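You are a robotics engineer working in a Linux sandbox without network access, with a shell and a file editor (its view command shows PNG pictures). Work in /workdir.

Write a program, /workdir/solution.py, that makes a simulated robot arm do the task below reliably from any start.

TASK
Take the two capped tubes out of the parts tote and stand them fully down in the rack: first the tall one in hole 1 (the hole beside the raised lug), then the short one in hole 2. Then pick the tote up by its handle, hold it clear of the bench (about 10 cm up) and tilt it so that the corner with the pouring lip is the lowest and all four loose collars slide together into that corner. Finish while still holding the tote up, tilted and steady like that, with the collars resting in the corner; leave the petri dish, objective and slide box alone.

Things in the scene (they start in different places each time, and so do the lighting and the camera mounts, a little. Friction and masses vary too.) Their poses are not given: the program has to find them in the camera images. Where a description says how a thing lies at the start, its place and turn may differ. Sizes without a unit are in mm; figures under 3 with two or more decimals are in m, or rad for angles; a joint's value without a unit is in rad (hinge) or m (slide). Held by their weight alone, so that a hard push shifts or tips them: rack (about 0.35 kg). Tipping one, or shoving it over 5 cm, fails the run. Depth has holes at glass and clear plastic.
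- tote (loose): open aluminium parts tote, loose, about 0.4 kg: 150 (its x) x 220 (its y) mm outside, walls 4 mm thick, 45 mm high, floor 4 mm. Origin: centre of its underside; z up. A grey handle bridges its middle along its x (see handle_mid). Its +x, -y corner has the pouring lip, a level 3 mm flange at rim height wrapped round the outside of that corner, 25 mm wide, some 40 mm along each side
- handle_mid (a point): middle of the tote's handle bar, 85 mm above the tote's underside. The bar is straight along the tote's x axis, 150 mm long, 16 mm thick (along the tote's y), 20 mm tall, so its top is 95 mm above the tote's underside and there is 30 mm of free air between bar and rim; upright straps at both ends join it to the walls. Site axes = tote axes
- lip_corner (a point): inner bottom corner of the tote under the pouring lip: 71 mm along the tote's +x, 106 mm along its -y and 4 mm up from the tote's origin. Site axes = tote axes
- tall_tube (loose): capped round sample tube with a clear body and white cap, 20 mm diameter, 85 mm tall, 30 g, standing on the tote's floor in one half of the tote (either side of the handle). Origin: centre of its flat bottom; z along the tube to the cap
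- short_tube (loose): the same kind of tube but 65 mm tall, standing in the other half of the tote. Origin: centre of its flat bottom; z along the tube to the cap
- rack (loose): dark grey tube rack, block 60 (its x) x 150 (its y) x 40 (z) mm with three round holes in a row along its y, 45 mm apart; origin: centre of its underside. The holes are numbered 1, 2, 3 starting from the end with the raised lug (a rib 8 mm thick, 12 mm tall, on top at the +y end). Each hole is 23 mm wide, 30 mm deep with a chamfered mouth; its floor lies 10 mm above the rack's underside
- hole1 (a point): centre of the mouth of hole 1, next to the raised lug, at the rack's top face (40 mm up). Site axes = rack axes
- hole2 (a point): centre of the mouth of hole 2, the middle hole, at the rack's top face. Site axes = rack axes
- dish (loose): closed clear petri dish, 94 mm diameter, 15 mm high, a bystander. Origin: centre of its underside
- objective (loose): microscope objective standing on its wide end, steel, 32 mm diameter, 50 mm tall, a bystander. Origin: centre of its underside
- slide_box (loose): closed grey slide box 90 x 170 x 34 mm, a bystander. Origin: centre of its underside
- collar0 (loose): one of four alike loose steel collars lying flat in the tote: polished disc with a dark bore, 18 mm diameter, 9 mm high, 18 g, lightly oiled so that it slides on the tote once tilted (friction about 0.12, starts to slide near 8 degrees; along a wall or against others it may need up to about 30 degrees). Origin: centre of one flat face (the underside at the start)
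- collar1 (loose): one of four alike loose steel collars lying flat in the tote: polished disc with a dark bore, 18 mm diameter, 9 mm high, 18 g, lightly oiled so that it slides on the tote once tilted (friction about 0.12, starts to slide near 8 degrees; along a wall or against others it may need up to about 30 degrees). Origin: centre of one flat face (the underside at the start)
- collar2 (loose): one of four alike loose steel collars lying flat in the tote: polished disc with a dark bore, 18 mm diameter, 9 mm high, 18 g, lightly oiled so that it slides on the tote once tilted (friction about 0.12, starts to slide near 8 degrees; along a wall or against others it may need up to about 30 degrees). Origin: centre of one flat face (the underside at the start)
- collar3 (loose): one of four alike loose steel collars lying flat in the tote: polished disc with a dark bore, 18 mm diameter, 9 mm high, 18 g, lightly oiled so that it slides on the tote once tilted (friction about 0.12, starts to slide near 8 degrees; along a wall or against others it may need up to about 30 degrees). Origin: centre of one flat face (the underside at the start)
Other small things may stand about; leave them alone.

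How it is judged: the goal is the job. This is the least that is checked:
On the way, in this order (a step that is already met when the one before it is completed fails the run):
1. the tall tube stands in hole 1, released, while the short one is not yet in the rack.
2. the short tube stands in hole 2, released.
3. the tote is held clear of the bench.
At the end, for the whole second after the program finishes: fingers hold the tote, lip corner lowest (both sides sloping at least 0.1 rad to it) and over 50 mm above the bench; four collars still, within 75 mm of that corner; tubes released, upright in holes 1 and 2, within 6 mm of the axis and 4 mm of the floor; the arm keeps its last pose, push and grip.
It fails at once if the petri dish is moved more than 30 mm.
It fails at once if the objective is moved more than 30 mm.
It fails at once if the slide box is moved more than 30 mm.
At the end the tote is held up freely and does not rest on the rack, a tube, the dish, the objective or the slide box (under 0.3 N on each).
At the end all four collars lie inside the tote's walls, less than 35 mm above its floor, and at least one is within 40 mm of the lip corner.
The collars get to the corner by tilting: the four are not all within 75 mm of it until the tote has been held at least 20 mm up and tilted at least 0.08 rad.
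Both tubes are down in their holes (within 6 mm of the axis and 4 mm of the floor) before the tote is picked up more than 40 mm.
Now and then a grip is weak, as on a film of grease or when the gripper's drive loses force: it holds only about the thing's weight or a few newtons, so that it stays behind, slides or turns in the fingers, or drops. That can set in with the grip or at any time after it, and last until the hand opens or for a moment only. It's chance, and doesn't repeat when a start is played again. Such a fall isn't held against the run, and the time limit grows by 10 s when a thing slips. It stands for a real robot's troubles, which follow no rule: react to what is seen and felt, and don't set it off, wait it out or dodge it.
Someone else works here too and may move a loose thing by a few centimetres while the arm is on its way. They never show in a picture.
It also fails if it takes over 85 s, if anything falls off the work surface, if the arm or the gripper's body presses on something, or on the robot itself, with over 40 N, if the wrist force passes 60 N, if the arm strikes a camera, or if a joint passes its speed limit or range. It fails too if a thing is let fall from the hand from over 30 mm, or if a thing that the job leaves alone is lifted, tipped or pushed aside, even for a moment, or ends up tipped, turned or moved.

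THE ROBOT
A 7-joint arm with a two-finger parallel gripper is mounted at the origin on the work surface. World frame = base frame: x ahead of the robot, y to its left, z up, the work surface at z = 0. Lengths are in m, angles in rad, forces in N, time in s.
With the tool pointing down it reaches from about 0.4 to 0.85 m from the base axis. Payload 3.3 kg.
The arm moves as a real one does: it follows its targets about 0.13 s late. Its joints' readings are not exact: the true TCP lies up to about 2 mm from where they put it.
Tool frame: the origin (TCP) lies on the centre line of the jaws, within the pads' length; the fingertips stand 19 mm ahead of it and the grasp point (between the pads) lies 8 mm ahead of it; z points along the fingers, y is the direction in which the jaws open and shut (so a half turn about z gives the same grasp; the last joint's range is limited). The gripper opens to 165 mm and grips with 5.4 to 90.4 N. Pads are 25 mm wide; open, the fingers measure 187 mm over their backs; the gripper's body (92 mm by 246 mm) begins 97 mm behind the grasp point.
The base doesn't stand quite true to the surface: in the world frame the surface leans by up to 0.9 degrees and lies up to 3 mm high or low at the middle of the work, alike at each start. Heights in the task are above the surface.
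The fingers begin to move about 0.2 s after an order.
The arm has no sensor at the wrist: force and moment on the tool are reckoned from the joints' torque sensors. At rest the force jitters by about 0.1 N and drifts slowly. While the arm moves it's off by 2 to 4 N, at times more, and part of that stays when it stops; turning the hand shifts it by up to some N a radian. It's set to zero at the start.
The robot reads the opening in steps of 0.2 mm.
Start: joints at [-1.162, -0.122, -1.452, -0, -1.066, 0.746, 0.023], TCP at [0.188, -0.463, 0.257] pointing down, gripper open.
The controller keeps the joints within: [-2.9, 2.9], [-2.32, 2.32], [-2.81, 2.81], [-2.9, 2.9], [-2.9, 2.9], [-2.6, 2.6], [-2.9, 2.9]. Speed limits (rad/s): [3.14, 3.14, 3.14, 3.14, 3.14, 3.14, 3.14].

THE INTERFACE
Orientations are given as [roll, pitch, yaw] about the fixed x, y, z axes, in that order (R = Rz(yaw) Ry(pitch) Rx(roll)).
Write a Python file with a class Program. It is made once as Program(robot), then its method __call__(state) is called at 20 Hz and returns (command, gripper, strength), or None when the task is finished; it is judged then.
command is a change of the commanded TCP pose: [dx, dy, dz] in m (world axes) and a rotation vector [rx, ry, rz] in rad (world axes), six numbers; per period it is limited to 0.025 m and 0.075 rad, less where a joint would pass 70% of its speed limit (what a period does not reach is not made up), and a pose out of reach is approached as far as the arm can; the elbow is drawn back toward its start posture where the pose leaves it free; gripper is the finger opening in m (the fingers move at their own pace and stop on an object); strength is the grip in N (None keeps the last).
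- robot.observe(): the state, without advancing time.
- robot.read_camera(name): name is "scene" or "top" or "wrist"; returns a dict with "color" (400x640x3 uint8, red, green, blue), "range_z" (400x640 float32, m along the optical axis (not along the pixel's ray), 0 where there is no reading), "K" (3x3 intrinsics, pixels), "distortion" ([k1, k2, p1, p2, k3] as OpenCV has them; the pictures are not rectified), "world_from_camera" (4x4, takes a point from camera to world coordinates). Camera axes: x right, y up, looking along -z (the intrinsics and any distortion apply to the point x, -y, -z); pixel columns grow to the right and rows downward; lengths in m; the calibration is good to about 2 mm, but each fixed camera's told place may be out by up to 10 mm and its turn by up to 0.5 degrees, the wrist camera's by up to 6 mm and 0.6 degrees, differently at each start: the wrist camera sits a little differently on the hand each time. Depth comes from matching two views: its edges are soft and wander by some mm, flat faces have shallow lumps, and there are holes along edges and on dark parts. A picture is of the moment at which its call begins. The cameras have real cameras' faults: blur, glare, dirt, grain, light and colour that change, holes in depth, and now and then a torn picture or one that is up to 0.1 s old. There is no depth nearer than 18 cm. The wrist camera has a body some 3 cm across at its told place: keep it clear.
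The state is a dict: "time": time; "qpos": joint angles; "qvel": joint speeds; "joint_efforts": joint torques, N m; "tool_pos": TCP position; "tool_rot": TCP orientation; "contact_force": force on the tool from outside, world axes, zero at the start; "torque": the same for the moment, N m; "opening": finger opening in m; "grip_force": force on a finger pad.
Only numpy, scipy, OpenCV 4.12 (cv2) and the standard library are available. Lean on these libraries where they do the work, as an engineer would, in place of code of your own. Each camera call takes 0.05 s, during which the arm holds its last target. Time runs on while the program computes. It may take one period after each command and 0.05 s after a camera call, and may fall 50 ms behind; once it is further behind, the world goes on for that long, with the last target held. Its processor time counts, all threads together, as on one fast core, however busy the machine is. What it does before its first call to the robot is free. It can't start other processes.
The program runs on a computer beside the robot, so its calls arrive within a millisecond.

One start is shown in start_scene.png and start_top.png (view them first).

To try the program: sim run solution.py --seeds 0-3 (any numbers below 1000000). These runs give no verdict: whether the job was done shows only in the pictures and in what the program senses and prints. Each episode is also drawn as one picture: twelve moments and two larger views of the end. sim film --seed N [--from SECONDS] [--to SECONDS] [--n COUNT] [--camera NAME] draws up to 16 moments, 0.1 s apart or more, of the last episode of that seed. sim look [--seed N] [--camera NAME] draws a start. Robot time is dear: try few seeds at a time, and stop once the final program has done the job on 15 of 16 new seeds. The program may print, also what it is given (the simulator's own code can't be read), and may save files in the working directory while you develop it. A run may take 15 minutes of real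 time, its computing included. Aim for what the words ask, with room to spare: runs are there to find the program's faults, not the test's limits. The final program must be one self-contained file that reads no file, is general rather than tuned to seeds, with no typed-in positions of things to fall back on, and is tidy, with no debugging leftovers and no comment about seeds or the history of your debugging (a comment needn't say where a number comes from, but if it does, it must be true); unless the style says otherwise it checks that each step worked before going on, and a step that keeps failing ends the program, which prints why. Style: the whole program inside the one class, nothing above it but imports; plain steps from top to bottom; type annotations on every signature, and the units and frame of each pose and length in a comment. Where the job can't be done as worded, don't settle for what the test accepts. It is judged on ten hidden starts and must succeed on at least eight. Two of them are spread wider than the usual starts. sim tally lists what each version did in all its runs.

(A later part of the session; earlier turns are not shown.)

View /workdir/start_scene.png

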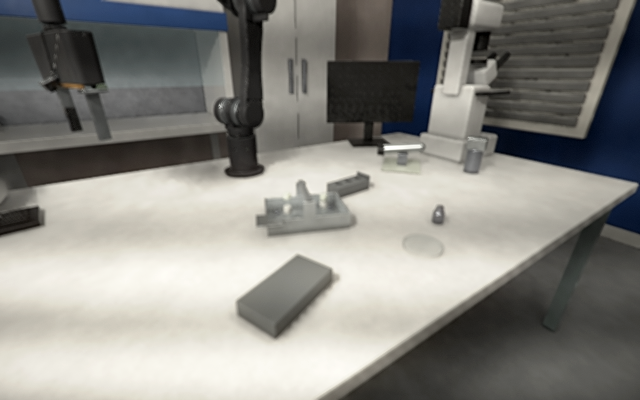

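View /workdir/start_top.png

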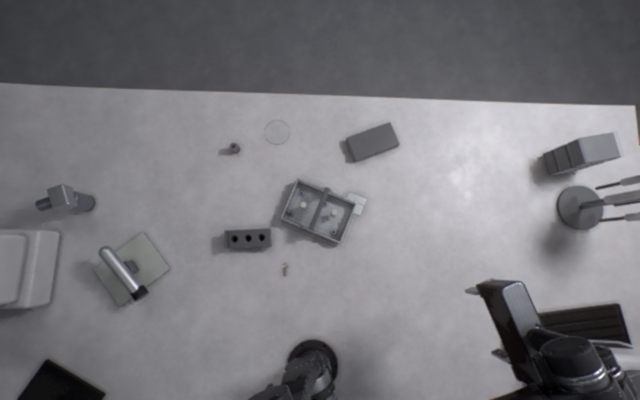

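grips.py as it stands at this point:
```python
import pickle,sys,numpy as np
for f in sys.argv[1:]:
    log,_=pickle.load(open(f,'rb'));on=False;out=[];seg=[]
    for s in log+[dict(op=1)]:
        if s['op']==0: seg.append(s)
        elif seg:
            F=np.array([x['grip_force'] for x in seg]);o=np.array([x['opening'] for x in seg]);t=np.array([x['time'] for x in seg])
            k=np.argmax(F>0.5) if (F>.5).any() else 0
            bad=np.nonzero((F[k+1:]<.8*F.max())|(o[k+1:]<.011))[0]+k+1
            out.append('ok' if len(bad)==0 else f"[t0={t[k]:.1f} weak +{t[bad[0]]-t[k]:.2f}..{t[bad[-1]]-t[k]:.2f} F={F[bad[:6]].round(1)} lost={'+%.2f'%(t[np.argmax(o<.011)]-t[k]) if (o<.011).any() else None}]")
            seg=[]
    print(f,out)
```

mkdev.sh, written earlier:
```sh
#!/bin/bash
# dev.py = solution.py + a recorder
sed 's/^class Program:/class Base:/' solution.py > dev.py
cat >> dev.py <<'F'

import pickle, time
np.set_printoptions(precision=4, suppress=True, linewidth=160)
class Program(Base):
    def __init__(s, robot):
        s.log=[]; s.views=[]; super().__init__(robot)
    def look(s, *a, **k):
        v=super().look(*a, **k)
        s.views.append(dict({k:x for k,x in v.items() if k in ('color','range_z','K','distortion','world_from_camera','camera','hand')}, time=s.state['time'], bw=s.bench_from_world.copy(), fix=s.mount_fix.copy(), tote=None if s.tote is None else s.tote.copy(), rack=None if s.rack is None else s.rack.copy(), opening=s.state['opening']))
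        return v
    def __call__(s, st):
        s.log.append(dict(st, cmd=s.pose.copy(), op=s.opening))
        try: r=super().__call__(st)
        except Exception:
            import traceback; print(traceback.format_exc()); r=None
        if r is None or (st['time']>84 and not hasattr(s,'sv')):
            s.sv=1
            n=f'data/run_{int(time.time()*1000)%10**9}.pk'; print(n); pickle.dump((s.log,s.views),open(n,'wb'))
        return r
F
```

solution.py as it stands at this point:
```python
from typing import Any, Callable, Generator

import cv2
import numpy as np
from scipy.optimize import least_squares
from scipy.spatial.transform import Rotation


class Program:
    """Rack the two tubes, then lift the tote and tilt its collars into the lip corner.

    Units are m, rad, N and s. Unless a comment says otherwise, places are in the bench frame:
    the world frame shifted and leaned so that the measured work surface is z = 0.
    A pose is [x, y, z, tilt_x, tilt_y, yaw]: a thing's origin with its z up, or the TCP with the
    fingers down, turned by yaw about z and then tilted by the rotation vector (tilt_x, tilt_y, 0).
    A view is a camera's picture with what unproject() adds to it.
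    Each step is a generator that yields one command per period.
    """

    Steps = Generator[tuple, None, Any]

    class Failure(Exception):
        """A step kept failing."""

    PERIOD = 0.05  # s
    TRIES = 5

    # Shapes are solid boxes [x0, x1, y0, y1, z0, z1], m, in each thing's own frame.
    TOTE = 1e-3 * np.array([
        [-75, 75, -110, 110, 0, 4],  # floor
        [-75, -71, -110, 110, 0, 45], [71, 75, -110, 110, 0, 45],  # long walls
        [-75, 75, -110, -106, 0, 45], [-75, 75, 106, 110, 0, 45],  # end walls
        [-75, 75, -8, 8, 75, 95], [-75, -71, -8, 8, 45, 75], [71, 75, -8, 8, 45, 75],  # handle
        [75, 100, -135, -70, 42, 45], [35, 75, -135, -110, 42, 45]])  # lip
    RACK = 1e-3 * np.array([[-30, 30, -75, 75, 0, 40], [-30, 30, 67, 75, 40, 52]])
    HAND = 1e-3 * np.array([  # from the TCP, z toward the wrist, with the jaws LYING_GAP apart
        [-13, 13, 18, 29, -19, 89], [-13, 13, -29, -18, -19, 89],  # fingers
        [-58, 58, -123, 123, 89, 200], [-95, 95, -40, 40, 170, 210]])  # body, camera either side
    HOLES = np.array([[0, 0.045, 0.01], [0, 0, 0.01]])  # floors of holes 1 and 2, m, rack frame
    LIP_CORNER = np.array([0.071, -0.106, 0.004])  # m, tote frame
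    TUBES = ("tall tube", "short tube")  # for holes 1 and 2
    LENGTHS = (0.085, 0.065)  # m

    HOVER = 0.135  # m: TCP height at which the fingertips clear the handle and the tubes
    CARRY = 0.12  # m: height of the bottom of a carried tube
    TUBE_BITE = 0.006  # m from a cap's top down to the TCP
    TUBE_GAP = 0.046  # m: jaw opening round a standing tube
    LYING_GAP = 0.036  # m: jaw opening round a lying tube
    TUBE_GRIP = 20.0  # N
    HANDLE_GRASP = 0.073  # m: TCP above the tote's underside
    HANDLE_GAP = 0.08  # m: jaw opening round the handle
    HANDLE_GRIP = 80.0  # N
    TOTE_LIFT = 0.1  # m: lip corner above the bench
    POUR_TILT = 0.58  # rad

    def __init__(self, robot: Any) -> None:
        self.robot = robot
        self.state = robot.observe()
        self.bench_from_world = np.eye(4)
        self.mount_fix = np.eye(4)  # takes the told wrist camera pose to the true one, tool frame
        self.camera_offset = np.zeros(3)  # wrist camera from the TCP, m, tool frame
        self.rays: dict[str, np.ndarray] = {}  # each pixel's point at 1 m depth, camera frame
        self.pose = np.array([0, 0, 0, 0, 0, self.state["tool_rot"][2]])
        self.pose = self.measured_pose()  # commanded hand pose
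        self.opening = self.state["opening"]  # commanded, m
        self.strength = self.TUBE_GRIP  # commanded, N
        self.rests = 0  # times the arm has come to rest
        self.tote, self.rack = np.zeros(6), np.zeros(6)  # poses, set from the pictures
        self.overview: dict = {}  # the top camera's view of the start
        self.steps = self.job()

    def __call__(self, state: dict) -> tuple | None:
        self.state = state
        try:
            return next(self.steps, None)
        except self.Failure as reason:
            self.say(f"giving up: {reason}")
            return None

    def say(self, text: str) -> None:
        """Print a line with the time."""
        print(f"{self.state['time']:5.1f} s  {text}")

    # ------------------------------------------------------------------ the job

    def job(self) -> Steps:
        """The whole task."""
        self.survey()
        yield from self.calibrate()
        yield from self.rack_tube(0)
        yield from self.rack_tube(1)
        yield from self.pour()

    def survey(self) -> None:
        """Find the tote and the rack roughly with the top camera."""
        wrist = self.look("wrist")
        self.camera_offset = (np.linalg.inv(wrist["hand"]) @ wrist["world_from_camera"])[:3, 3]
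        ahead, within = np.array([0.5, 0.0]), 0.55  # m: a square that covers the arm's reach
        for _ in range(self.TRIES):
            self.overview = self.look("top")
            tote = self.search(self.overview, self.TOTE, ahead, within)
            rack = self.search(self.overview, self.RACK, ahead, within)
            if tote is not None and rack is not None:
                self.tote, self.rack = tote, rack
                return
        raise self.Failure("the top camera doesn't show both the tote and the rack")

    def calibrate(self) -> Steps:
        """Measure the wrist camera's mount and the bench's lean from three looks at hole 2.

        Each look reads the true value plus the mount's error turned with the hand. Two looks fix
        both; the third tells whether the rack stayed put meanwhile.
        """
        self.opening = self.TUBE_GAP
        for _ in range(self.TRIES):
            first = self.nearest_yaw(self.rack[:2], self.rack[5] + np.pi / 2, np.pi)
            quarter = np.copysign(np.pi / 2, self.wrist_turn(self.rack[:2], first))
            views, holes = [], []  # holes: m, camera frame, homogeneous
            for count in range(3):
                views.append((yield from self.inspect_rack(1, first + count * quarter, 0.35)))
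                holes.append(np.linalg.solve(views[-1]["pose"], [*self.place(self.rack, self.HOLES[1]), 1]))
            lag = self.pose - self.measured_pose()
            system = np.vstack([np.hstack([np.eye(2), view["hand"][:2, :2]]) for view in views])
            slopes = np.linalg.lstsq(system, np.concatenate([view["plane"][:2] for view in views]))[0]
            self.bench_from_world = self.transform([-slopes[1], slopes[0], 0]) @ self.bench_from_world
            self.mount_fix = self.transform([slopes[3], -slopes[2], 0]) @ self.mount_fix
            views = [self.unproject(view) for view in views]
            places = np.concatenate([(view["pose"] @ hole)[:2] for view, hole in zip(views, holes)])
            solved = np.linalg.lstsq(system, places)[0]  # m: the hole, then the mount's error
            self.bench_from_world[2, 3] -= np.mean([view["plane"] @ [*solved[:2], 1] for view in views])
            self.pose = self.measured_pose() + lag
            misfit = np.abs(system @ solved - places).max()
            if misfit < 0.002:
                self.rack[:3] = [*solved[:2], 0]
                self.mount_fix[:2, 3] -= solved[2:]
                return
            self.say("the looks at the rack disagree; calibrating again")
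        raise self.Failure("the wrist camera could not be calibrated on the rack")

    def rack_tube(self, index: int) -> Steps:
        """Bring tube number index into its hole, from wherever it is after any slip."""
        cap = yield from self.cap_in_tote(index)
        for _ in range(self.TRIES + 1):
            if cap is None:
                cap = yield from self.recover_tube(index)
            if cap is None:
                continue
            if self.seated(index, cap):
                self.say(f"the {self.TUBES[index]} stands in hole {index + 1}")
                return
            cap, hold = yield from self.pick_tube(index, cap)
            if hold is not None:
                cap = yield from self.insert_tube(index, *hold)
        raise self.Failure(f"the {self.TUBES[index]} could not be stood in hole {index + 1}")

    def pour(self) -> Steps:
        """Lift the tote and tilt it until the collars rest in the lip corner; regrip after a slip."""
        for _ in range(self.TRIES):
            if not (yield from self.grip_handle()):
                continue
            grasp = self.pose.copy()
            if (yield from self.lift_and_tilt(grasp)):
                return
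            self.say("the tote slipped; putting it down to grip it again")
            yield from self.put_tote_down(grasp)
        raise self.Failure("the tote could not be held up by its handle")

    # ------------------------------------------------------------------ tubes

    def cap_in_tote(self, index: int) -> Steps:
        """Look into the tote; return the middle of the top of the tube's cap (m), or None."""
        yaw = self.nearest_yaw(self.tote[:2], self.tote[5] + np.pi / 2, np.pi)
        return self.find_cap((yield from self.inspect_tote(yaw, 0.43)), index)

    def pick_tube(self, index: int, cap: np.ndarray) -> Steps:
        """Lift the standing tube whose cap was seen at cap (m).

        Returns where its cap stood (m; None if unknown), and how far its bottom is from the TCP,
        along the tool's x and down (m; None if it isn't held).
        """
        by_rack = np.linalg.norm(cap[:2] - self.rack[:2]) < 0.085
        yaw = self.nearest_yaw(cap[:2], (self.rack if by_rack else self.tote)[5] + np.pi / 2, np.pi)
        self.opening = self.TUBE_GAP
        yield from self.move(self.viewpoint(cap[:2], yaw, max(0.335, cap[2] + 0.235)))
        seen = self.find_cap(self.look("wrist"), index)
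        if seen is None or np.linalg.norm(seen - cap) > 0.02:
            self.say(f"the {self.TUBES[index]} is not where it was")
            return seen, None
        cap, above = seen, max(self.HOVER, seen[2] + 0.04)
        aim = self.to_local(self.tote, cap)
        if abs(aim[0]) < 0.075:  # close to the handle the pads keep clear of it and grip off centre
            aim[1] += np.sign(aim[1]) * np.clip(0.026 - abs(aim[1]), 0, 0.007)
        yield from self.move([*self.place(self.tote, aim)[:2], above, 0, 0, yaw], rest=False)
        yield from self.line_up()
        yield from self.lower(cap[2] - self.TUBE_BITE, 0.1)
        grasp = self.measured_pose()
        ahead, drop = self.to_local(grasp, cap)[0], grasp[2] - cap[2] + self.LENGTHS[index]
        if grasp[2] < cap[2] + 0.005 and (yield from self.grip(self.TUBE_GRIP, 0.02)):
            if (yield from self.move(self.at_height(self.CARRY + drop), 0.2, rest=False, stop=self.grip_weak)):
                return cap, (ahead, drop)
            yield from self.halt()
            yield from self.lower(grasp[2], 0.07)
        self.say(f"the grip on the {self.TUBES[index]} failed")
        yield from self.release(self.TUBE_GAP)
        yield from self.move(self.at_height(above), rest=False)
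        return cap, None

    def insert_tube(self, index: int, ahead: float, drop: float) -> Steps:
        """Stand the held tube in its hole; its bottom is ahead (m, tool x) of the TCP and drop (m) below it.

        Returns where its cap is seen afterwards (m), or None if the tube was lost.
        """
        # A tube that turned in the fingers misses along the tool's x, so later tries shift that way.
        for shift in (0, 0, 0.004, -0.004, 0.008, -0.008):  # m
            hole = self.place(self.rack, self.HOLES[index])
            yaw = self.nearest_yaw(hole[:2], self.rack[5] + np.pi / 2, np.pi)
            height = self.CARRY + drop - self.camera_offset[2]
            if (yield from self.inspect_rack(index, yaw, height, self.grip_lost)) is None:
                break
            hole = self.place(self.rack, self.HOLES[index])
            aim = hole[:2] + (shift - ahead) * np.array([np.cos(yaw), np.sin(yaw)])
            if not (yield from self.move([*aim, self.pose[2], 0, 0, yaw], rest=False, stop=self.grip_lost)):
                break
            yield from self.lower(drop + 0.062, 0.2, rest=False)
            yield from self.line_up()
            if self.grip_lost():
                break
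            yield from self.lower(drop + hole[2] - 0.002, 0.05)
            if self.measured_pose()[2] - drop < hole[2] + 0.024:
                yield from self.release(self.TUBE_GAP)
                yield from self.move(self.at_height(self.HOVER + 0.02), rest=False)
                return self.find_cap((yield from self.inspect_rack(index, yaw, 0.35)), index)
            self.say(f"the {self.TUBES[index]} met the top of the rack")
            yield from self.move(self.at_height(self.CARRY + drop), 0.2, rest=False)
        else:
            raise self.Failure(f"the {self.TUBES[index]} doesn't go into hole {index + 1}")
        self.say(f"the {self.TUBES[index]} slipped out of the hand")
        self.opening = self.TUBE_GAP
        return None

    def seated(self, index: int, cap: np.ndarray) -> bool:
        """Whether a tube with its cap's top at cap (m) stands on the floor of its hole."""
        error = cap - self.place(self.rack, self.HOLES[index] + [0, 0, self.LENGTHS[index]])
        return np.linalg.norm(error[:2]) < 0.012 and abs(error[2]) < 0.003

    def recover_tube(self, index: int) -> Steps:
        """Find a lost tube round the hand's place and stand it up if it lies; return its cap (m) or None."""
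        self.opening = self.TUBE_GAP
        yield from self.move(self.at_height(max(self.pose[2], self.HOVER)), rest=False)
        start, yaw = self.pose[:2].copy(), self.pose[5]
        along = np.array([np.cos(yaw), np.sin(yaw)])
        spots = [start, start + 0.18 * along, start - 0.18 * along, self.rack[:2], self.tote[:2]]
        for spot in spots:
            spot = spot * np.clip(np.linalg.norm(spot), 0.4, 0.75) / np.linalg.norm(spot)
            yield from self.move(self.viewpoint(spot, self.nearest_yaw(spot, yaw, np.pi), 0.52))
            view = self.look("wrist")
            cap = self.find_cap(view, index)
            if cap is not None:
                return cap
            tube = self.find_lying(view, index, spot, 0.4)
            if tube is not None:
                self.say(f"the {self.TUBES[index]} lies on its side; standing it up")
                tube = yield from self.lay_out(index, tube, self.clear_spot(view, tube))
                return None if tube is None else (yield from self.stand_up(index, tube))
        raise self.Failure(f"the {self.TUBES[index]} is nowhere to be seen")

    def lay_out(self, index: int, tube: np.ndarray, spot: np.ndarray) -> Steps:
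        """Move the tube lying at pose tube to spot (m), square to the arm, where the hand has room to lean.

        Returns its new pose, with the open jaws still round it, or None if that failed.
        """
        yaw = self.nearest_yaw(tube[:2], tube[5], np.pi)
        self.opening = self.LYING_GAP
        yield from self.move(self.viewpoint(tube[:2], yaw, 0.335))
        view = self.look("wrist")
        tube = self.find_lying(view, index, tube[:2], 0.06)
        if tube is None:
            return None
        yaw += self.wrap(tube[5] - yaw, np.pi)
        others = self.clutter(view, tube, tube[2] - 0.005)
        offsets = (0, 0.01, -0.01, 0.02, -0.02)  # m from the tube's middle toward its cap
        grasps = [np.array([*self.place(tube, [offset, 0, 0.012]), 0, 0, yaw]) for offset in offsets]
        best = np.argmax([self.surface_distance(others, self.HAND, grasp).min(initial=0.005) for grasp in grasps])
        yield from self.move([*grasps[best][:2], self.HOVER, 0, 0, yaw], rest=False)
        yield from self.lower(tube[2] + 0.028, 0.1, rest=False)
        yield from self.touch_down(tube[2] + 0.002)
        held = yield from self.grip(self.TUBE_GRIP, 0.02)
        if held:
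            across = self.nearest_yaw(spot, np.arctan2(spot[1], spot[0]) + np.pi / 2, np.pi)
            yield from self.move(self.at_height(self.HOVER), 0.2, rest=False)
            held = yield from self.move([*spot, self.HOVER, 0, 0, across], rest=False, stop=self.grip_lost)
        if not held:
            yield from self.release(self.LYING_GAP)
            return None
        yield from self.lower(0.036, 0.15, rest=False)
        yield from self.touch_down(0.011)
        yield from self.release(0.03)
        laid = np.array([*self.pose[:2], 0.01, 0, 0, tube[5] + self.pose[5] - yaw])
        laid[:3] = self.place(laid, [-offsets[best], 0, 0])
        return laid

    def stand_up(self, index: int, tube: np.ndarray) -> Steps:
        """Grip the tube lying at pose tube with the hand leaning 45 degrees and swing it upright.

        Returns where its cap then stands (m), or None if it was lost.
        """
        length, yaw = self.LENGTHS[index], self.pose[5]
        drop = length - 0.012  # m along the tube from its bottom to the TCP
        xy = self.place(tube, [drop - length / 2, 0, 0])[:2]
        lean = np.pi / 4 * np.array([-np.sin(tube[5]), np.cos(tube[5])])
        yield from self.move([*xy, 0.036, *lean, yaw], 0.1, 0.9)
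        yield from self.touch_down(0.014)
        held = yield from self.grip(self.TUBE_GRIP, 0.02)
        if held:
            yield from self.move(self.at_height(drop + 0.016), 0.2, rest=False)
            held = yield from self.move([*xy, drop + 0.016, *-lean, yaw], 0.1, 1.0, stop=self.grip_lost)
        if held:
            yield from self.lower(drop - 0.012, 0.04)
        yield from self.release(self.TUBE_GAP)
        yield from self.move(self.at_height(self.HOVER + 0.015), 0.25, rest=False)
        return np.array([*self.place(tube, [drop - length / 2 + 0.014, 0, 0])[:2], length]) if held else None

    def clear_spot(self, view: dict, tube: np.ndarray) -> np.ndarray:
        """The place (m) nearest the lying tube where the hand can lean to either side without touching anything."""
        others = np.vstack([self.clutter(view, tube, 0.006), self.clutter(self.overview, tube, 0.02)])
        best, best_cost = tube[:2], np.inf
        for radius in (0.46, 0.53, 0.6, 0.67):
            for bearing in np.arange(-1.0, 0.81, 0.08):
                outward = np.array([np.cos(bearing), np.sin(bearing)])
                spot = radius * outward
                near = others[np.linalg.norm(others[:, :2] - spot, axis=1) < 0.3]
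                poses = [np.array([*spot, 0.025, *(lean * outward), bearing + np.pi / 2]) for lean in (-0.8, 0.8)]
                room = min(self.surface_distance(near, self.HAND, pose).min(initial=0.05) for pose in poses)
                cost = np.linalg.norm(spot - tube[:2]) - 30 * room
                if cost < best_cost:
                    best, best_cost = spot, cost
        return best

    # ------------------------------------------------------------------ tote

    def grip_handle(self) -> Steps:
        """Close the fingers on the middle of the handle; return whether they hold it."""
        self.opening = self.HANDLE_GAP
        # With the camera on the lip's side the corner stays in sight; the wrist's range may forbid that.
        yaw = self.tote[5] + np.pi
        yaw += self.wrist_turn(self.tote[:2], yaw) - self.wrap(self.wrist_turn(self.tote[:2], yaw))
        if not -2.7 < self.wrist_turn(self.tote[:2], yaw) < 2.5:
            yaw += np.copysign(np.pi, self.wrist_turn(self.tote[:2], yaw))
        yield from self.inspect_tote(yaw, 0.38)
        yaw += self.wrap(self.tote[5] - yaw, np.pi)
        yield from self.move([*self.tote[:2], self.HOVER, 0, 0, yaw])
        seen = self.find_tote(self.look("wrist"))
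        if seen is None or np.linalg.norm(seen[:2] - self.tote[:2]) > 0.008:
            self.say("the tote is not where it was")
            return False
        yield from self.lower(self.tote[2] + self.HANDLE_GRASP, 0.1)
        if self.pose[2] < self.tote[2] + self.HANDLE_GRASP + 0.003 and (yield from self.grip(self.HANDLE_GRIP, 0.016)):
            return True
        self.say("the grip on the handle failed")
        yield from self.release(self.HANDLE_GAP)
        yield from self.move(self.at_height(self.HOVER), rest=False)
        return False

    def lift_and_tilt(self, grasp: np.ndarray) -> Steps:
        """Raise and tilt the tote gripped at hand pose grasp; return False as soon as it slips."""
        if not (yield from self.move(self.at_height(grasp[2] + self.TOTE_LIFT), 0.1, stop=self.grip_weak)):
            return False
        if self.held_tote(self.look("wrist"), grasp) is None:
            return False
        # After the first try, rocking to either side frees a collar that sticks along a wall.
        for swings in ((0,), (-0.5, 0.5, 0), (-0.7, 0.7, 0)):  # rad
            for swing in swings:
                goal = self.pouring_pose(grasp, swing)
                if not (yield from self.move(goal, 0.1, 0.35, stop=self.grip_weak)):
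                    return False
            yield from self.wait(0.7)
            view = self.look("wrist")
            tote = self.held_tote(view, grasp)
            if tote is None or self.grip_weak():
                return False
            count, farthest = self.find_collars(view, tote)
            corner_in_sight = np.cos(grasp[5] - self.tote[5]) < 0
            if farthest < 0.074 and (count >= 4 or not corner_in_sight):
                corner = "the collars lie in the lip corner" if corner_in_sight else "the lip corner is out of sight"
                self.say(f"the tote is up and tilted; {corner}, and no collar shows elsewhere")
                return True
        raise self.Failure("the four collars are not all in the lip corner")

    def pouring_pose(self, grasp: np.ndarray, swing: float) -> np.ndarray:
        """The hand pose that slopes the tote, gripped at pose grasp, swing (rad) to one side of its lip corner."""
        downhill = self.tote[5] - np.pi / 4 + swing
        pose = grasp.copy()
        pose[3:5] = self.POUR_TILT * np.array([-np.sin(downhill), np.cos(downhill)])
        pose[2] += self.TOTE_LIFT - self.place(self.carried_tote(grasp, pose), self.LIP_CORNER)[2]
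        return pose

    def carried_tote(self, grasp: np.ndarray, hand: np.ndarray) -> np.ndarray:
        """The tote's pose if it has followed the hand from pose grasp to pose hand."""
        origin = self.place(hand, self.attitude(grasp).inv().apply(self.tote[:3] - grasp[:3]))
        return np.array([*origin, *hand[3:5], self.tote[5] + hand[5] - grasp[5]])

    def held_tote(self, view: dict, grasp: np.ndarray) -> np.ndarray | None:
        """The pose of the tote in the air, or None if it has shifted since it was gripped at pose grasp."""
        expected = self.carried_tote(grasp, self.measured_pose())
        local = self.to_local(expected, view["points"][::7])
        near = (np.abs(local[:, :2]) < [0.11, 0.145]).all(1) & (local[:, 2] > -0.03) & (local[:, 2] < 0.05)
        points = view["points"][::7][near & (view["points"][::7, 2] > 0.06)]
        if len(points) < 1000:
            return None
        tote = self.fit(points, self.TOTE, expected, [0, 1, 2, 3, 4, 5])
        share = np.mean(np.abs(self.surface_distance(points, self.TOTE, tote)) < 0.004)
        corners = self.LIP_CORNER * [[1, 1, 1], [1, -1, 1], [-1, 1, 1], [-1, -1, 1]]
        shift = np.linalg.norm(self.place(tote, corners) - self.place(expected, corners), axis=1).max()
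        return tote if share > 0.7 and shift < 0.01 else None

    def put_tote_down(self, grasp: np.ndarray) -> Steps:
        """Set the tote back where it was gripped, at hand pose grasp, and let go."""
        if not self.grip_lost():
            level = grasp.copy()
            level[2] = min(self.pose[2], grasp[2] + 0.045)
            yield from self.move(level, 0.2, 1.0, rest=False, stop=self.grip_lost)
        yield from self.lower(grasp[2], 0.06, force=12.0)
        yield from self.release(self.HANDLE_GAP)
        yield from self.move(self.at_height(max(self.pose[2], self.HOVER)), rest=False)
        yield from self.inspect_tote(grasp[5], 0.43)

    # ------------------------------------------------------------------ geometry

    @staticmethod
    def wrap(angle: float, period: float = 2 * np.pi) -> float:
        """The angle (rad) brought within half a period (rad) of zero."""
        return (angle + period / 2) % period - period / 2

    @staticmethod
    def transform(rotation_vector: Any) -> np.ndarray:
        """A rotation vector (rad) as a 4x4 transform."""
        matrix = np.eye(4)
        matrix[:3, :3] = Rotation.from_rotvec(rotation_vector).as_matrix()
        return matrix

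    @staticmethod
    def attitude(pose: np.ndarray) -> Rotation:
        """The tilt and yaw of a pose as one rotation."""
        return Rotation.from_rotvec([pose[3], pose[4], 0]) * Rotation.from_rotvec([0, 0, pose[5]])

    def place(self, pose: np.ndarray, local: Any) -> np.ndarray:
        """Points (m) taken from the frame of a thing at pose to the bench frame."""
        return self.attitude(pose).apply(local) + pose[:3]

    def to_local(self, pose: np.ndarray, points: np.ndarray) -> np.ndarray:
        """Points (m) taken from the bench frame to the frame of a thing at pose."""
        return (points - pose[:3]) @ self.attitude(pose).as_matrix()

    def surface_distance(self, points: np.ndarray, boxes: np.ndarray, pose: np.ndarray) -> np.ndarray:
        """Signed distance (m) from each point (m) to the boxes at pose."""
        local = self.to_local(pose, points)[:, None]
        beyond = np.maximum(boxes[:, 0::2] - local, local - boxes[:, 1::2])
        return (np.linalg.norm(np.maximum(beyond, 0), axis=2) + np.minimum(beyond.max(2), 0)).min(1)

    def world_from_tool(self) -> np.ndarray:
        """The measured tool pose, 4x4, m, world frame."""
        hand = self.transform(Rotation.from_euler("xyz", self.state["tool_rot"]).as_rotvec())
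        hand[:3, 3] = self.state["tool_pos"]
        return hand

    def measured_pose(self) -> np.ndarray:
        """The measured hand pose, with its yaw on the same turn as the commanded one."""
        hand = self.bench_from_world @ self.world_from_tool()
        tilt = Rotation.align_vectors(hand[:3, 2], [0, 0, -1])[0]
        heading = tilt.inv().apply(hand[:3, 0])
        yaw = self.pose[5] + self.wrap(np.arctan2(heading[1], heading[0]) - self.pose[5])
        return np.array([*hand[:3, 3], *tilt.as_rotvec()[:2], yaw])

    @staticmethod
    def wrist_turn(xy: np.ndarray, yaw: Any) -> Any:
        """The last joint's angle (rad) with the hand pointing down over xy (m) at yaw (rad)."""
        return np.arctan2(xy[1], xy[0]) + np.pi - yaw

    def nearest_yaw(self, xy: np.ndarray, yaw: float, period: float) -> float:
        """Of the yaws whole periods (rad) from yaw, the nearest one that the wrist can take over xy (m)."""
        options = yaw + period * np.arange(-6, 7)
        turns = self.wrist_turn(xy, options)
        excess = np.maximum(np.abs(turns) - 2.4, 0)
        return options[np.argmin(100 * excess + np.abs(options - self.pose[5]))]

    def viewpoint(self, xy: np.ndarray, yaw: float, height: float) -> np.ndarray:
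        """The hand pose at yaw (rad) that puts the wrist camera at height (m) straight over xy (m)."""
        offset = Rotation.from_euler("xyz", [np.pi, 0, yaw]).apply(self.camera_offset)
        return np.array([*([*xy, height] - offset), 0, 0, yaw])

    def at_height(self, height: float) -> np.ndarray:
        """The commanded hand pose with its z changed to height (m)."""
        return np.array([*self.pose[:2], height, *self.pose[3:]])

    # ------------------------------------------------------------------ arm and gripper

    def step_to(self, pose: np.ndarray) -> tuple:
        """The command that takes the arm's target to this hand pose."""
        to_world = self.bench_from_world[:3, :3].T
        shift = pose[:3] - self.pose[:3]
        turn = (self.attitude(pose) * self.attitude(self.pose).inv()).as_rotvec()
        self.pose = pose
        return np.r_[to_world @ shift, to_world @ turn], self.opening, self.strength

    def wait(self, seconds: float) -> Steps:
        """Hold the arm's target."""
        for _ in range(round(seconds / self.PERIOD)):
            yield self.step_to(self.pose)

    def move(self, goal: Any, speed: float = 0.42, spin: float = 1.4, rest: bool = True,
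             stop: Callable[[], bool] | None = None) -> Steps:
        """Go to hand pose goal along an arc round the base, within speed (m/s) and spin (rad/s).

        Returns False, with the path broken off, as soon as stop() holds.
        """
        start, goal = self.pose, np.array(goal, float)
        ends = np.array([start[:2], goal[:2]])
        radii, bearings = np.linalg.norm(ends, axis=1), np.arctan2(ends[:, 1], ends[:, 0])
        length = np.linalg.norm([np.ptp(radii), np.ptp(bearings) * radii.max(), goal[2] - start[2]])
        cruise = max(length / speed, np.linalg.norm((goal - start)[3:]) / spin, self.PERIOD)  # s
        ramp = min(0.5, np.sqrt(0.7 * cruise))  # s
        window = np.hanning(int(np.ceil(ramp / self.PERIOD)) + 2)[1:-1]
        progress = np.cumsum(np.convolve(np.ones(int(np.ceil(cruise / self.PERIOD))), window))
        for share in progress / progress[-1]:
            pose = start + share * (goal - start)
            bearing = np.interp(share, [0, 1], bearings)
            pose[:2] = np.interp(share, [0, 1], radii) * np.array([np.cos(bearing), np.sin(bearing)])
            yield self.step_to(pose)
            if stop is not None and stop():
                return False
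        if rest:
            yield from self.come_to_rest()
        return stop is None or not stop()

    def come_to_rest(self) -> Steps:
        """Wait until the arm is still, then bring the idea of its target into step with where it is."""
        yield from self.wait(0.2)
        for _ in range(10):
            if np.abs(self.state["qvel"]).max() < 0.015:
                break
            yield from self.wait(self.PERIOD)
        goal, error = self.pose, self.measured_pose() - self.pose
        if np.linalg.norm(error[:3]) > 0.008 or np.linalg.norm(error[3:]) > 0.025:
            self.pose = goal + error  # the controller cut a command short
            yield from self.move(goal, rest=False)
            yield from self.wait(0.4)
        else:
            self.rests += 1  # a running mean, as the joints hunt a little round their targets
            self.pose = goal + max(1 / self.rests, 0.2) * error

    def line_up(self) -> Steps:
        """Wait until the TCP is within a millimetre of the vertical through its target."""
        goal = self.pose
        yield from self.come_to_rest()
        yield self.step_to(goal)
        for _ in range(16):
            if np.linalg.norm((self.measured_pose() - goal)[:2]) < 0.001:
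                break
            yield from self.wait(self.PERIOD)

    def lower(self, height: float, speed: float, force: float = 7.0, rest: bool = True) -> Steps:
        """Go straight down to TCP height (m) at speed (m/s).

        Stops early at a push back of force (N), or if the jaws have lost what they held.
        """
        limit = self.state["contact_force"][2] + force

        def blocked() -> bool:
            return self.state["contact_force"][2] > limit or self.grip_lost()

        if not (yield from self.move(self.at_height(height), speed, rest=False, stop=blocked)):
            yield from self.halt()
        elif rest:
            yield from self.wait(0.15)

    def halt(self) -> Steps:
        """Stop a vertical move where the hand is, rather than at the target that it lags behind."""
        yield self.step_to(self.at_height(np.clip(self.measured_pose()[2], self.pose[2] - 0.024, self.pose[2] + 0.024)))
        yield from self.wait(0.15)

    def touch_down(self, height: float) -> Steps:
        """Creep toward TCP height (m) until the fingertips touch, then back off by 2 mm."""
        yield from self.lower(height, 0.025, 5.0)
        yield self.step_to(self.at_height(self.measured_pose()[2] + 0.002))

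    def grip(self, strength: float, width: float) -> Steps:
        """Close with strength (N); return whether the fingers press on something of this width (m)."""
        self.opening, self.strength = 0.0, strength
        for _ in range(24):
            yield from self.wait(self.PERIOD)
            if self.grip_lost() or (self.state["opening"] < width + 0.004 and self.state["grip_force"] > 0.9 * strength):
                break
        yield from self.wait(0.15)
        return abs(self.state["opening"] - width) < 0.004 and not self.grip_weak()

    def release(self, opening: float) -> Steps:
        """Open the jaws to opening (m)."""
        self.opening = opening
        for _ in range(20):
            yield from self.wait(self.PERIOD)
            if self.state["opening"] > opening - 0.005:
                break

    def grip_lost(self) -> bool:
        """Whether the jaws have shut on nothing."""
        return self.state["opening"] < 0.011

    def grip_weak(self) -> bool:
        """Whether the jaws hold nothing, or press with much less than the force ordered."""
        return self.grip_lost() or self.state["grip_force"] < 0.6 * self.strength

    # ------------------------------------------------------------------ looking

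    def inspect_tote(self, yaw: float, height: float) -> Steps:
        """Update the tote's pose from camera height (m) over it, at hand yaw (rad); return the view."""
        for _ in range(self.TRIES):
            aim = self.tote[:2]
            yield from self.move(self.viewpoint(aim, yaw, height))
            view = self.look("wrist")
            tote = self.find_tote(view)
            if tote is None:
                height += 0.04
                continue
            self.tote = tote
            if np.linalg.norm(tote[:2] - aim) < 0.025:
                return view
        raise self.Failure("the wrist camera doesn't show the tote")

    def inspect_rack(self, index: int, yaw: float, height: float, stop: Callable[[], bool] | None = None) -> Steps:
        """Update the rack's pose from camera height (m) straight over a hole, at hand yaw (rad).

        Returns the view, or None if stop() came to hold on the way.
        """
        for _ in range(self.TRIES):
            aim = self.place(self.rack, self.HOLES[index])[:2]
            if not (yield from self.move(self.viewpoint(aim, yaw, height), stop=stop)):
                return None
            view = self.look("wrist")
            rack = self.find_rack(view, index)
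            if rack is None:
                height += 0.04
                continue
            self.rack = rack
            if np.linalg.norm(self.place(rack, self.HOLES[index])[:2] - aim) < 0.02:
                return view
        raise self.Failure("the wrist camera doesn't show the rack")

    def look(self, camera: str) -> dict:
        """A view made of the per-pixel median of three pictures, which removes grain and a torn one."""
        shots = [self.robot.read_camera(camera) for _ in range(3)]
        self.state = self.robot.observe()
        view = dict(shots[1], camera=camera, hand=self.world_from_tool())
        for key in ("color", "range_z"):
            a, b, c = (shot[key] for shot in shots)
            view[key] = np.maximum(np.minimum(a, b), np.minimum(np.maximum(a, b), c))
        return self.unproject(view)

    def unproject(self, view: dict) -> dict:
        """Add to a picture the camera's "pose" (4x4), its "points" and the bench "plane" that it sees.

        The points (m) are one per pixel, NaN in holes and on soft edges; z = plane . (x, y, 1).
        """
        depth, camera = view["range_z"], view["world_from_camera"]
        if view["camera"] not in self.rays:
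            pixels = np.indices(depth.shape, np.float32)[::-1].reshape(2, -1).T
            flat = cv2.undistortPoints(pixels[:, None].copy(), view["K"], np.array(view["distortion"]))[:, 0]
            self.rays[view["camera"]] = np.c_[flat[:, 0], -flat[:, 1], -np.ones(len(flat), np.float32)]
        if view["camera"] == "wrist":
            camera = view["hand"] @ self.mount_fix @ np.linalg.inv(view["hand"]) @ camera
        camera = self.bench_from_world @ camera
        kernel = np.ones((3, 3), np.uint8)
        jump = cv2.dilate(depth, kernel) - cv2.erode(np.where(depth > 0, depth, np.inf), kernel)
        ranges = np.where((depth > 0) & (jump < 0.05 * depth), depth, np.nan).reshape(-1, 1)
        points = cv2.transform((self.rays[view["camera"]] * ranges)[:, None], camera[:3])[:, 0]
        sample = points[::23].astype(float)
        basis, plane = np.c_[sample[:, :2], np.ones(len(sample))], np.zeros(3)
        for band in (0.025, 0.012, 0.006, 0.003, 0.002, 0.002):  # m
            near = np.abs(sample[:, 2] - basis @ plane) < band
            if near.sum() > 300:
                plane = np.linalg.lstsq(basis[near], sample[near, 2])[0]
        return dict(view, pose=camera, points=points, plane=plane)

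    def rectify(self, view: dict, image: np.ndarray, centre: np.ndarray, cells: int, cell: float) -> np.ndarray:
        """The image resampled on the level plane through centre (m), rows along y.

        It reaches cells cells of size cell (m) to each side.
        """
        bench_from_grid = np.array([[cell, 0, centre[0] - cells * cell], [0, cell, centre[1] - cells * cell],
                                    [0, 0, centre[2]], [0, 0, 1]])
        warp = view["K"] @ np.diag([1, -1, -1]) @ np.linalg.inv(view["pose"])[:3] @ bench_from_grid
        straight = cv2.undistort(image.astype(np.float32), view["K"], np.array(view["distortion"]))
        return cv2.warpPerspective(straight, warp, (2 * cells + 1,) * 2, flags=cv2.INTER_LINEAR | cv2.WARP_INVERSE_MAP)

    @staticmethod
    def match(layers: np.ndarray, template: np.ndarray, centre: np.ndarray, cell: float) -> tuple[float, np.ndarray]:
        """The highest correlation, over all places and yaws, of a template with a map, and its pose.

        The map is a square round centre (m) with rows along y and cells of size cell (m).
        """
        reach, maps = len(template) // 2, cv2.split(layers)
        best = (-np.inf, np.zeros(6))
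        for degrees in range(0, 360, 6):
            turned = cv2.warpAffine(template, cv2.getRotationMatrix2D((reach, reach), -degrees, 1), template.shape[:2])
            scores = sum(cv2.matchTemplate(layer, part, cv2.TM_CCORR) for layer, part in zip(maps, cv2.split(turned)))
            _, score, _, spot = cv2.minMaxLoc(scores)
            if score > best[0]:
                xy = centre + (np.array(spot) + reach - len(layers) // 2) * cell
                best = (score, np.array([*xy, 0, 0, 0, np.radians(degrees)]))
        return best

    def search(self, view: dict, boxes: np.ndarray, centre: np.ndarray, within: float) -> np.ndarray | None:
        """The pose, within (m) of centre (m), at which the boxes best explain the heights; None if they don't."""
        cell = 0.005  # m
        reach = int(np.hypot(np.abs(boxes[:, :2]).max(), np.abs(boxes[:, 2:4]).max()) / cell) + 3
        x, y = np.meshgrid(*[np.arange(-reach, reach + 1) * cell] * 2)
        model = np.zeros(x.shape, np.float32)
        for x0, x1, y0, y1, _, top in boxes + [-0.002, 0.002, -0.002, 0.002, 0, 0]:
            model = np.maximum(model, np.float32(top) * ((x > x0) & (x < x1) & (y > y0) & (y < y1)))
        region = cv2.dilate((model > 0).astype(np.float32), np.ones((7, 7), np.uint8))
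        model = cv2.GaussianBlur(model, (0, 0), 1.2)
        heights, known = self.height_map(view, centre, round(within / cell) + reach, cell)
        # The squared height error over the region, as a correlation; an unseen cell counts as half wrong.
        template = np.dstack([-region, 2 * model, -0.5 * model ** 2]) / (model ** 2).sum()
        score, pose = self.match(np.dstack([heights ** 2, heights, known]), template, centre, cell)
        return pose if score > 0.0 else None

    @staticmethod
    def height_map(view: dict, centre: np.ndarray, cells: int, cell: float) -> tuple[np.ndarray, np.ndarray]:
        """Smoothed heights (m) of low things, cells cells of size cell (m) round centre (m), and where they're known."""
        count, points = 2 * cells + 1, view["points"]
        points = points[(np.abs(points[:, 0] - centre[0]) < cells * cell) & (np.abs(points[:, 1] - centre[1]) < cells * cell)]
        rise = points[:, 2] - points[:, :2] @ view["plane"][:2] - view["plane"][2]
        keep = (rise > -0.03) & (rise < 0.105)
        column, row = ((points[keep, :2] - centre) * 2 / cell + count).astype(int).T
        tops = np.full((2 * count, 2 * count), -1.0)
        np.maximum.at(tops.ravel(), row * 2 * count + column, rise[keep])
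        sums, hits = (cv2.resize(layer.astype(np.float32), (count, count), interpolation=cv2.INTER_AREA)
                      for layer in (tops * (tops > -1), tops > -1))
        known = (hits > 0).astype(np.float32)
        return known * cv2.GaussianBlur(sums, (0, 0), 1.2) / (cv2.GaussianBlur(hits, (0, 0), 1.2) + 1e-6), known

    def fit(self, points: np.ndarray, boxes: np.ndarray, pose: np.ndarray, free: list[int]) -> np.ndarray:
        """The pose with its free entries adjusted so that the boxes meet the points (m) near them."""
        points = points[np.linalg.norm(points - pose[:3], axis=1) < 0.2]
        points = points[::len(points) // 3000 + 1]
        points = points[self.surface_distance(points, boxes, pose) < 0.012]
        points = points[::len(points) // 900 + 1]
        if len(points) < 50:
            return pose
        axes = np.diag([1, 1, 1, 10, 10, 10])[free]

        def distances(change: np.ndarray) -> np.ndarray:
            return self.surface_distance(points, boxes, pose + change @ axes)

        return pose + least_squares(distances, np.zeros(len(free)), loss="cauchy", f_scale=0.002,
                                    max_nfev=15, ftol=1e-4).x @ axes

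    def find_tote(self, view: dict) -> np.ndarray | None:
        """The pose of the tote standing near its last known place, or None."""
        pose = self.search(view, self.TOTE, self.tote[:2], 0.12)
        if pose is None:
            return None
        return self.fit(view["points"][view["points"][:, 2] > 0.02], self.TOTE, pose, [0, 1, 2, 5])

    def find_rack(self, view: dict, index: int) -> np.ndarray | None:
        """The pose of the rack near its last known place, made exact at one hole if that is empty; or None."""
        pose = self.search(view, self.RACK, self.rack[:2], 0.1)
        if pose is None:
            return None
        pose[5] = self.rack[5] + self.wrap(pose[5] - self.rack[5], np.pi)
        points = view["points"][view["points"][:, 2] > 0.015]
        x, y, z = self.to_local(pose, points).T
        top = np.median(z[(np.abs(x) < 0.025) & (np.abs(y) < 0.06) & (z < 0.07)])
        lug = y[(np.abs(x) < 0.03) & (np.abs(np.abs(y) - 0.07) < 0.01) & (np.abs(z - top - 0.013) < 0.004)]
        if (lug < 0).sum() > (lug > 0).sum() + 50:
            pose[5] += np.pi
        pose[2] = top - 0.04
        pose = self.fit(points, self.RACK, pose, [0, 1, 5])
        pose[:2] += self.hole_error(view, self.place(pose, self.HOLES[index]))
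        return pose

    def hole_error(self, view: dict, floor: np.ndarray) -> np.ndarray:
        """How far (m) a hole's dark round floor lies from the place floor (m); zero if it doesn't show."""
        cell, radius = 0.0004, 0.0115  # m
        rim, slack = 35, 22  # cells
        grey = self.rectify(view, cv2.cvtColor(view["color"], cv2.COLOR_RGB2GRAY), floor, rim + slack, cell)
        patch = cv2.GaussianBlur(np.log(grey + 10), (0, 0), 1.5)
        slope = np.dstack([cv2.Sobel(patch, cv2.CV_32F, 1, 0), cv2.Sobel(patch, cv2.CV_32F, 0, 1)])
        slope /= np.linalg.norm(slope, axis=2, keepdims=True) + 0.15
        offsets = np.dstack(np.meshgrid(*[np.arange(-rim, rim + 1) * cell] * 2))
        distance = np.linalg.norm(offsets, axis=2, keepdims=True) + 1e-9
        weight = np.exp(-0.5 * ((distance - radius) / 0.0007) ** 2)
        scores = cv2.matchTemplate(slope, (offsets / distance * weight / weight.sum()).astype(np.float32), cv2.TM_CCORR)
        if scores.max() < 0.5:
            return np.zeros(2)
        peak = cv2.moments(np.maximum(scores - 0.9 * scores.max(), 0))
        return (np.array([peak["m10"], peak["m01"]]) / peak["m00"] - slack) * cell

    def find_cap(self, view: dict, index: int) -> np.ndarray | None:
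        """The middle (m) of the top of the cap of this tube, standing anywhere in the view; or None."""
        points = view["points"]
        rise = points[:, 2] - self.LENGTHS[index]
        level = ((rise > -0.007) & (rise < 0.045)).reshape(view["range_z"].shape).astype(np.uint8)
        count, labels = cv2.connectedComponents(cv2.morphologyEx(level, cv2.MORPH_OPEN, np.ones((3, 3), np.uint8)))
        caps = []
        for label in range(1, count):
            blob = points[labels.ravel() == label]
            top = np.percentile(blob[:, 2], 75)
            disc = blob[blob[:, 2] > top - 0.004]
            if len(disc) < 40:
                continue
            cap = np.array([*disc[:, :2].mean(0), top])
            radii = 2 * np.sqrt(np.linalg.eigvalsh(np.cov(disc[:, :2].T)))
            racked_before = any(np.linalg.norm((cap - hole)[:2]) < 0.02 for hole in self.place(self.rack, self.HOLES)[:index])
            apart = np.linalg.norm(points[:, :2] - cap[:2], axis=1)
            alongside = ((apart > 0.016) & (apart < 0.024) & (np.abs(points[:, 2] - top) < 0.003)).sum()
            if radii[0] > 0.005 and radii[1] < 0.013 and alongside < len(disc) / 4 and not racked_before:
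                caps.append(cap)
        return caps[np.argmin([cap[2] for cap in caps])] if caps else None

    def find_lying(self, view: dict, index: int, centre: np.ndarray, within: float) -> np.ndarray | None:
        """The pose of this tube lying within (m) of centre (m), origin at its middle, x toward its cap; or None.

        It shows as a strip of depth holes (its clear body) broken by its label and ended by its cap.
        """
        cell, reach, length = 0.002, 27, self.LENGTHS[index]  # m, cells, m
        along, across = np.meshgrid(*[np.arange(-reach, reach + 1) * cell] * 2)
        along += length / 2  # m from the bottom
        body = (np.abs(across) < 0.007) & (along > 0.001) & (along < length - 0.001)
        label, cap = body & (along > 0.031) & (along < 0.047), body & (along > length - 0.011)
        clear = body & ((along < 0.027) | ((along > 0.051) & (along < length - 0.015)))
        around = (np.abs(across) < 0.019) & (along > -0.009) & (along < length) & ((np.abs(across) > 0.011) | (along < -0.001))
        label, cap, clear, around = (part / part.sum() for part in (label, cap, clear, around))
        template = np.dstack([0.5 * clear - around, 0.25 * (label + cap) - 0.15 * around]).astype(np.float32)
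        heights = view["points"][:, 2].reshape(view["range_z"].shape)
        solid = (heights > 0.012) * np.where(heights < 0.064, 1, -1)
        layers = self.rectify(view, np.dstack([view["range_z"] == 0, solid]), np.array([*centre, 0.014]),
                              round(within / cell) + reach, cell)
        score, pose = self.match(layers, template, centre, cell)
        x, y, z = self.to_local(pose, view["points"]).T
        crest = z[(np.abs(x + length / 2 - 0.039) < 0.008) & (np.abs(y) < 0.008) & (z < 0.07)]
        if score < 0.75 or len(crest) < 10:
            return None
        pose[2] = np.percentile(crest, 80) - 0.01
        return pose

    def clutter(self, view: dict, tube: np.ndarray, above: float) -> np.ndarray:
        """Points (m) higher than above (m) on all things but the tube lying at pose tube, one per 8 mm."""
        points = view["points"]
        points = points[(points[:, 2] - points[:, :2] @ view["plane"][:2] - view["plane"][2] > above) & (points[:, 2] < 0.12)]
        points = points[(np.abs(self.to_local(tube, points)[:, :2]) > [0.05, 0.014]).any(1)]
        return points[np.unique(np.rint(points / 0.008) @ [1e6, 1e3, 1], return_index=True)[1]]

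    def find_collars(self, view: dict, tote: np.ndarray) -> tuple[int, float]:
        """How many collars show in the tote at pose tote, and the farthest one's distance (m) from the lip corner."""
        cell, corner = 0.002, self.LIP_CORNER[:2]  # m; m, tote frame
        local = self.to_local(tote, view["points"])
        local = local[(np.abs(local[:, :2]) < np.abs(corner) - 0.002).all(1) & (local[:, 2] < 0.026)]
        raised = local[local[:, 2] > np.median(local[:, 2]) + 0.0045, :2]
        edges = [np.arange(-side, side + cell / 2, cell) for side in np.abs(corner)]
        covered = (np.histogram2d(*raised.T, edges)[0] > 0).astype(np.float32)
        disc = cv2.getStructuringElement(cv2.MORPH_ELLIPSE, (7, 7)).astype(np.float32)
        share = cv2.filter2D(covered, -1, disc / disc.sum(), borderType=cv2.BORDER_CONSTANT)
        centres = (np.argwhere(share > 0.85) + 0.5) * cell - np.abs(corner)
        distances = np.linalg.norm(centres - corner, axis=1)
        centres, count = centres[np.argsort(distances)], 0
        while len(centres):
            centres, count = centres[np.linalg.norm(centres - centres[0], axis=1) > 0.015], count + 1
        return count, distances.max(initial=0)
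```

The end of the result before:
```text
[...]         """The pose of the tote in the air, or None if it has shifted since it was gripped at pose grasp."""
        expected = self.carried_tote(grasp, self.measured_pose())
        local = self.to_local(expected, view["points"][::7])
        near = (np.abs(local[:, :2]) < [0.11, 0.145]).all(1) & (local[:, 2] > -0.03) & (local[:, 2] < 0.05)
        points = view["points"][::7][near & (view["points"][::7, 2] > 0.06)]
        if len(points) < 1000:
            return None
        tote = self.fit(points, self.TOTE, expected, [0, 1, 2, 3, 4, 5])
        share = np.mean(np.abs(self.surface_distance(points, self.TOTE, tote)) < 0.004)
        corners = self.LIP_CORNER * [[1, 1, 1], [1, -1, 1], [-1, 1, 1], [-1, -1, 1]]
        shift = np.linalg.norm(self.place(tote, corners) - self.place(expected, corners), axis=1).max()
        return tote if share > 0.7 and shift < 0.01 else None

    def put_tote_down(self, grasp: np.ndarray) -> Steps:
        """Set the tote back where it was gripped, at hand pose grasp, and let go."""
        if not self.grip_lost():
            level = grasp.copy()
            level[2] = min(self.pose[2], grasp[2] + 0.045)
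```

```bash
cd /workdir; python3 - <<'E'
s=open('solution.py').read()
def R(a,b):
    global s
    assert s.count(a)==1,(a,s.count(a)); s=s.replace(a,b)
R('''            first = self.nearest_yaw(self.rack[:2], self.rack[5] + np.pi / 2, np.pi)
            quarter = np.copysign(np.pi / 2, self.wrist_turn(self.rack[:2], first))
''','''            middle = self.wrist_turn(self.rack[:2], 0.0)  # the yaw (rad) that centres the last joint
''')
R('''            for count in range(3):
                views.append((yield from self.inspect_rack(1, first + count * quarter, 0.35)))
''','''            for yaw in (middle - np.pi / 2, middle, middle + np.pi / 2):
                views.append((yield from self.inspect_rack(1, yaw, 0.36)))
''')
R('''        """The middle (m) of the top of the cap of this tube, standing anywhere in the view; or None."""''',
  '''        """The middle (m) of the cap's top of this tube standing upright, nearest below the camera; or None."""''')
R('''        return caps[np.argmin([cap[2] for cap in caps])] if caps else None
''','''        if not caps:
            return None
        return caps[np.argmin(np.linalg.norm(np.array(caps)[:, :2] - view["pose"][:2, 3], axis=1))]
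''')
R('''            racked_before = any(np.linalg.norm((cap - hole)[:2]) < 0.02 for hole in self.place(self.rack, self.HOLES)[:index])
''','''            racked_before = (np.linalg.norm(filled - cap[:2], axis=1) < 0.02).any()
''')
R('''        caps = []
''','''        caps, filled = [], self.place(self.rack, self.HOLES)[:index, :2]
''')
R('''        yield self.step_to(self.at_height(np.clip(self.measured_pose()[2], self.pose[2] - 0.024, self.pose[2] + 0.024)))
''','''        lag = np.clip(self.measured_pose()[2] - self.pose[2], -0.024, 0.024)  # m, within one command's limit
        yield self.step_to(self.at_height(self.pose[2] + lag))
''')
R('''            if self.grip_lost() or (self.state["opening"] < width + 0.004 and self.state["grip_force"] > 0.9 * strength):
''','''            pressing = self.state["opening"] < width + 0.004 and self.state["grip_force"] > 0.9 * strength
            if pressing or self.grip_lost():
''')
R('''"""Smoothed heights (m) of low things, cells cells of size cell (m) round centre (m), and where they're known."""''',
'''"""A map of the smoothed heights (m) of low things round centre (m), rows along y, and where it is known.

        It reaches cells cells of size cell (m) to each side.
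        """''')
R('''        points = points[(np.abs(points[:, 0] - centre[0]) < cells * cell) & (np.abs(points[:, 1] - centre[1]) < cells * cell)]
''','''        points = points[np.maximum(np.abs(points[:, 0] - centre[0]), np.abs(points[:, 1] - centre[1])) < cells * cell]
''')
R('''        around = (np.abs(across) < 0.019) & (along > -0.009) & (along < length) & ((np.abs(across) > 0.011) | (along < -0.001))
''','''        around = (np.abs(across) < 0.019) & (along > -0.009) & (along < length)
        around &= (np.abs(across) > 0.011) | (along < -0.001)
''')
R('''        points = points[(points[:, 2] - points[:, :2] @ view["plane"][:2] - view["plane"][2] > above) & (points[:, 2] < 0.12)]
''','''        rise = points[:, 2] - points[:, :2] @ view["plane"][:2] - view["plane"][2]
        points = points[(rise > above) & (rise < 0.12)]
''')
open('solution.py','w').write(s)
E
awk 'length>120{print FILENAME": "FNR": "length}' solution.py; ./mkdev.sh; (sim run dev.py --seeds 28; sim run dev.py --seeds 8; sim run dev.py --seeds 22-23) | tee out2.txt; python3 grips.py $(grep -o 'data/run_[0-9]*.pk' out2.txt)
```

```text
seed 28: ran (57.89 s, 1.94 s of it while the program computed)
  peaks (forces smoothed over 0.04 s; joint_speed as a share of its limit): {'wrist_N': 9.49, 'joint_speed': 0.49}
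  printed:
     10.6 s    cap in tote [-2.9428 56.3677 89.0543]
     22.0 s    seated [ 0.3823 -0.1547  0.5703]
     22.0 s  the tall tube stands in hole 1
     23.5 s    cap in tote [ 18.6769 -52.0637  68.8961]
     35.2 s    seated [ 0.5138 -0.5787  0.4062]
     35.2 s  the short tube stands in hole 2
     42.7 s  the tote slipped; putting it down to grip it again
     56.5 s    collars (4, np.float64(0.06760177512462229)) slopes [-0.3877  0.386 ] corner z 0.102 q [ 0.2986  0.4393 -1.0636 -0.5105 -0.9253  0.9952 -1.8842]
     56.5 s  the tote is up and tilted; the collars lie in the lip corner, and no collar shows elsewhere
    data/run_216285045.pk
seed 28 drawn, picture: /workdir/pics/film_23_28.png
1 run
seed 8: ran (47.71 s, 1.36 s of it while the program computed)
  peaks (forces smoothed over 0.04 s; joint_speed as a share of its limit): {'wrist_N': 8.64, 'joint_speed': 0.64}; upsets: ['rack was moved 16 mm at 2.9 s']
  printed:
     11.0 s    cap in tote [ -2.4872 -62.587   89.1677]
     22.7 s    seated [-1.3181  0.0152  0.0755]
     22.7 s  the tall tube stands in hole 1
     24.5 s    cap in tote [-10.9729  24.7195  69.0629]
     36.3 s    seated [-0.4445  0.916  -0.1192]
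     36.3 s  the short tube stands in hole 2
     46.3 s    collars (4, np.float64(0.06760177512462229)) slopes [-0.3869  0.3883] corner z 0.101 q [-0.2211 -0.4588 -1.9102  0.3748 -0.922   0.3007  1.6498]
     46.3 s  the tote is up and tilted; the collars lie in the lip corner, and no collar shows elsewhere
    data/run_216338998.pk
seed 8 drawn, picture: /workdir/pics/film_24_8.png
1 run
seed 22: ran (48.03 s, 1.33 s of it while the program computed)
  peaks (forces smoothed over 0.04 s; joint_speed as a share of its limit): {'wrist_N': 11.75, 'joint_speed': 0.58}
  printed:
     10.3 s    cap in tote [-9.5379 55.8358 88.908 ]
     21.9 s    seated [-0.0176  1.099   0.1442]
     21.9 s  the tall tube stands in hole 1
     23.6 s    cap in tote [ -0.1981 -62.44    69.4194]
     35.6 s    seated [-0.5179  1.3453  0.1796]
     35.6 s  the short tube stands in hole 2
     46.6 s    collars (4, np.float64(0.0498196748283246)) slopes [-0.3885  0.3881] corner z 0.100 q [ 0.0316  0.5194 -0.9135 -0.215  -0.9919  1.2481 -1.1916]
     46.6 s  the tote is up and tilted; the collars lie in the lip corner, and no collar shows elsewhere
    data/run_216397260.pk
seed 23: ran (48.91 s, 1.36 s of it while the program computed)
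  peaks (forces smoothed over 0.04 s; joint_speed as a share of its limit): {'wrist_N': 10.66, 'joint_speed': 0.62}; upsets: ['rack was moved 27 mm at 2.6 s']
  printed:
     10.7 s    cap in tote [ 2.8628 63.3425 88.8671]
     22.4 s    seated [ 0.3161  1.0322 -0.0685]
     22.4 s  the tall tube stands in hole 1
     24.3 s    cap in tote [ 28.7619 -59.2865  69.3925]
     36.3 s    seated [-0.9122  1.0327 -0.0682]
     36.3 s  the short tube stands in hole 2
     47.5 s    collars (4, np.float64(0.0498196748283246)) slopes [-0.3871  0.3855] corner z 0.100 q [ 0.1125  0.4922 -0.9586 -0.3922 -0.9639  1.1601 -1.5601]
     47.5 s  the tote is up and tilted; the collars lie in the lip corner, and no collar shows elsewhere
    data/run_216399407.pk
seed 22 drawn, picture: /workdir/pics/film_26_22.png
seed 23 drawn, picture: /workdir/pics/film_26_23.png
2 run
data/run_216285045.pk ['ok', 'ok', '[t0=39.9 weak +2.80..2.80 F=[45.4] lost=None]', 'ok']
data/run_216338998.pk ['ok', 'ok', 'ok']
data/run_216397260.pk ['ok', 'ok', 'ok']
data/run_216399407.pk ['ok', 'ok', 'ok']
```

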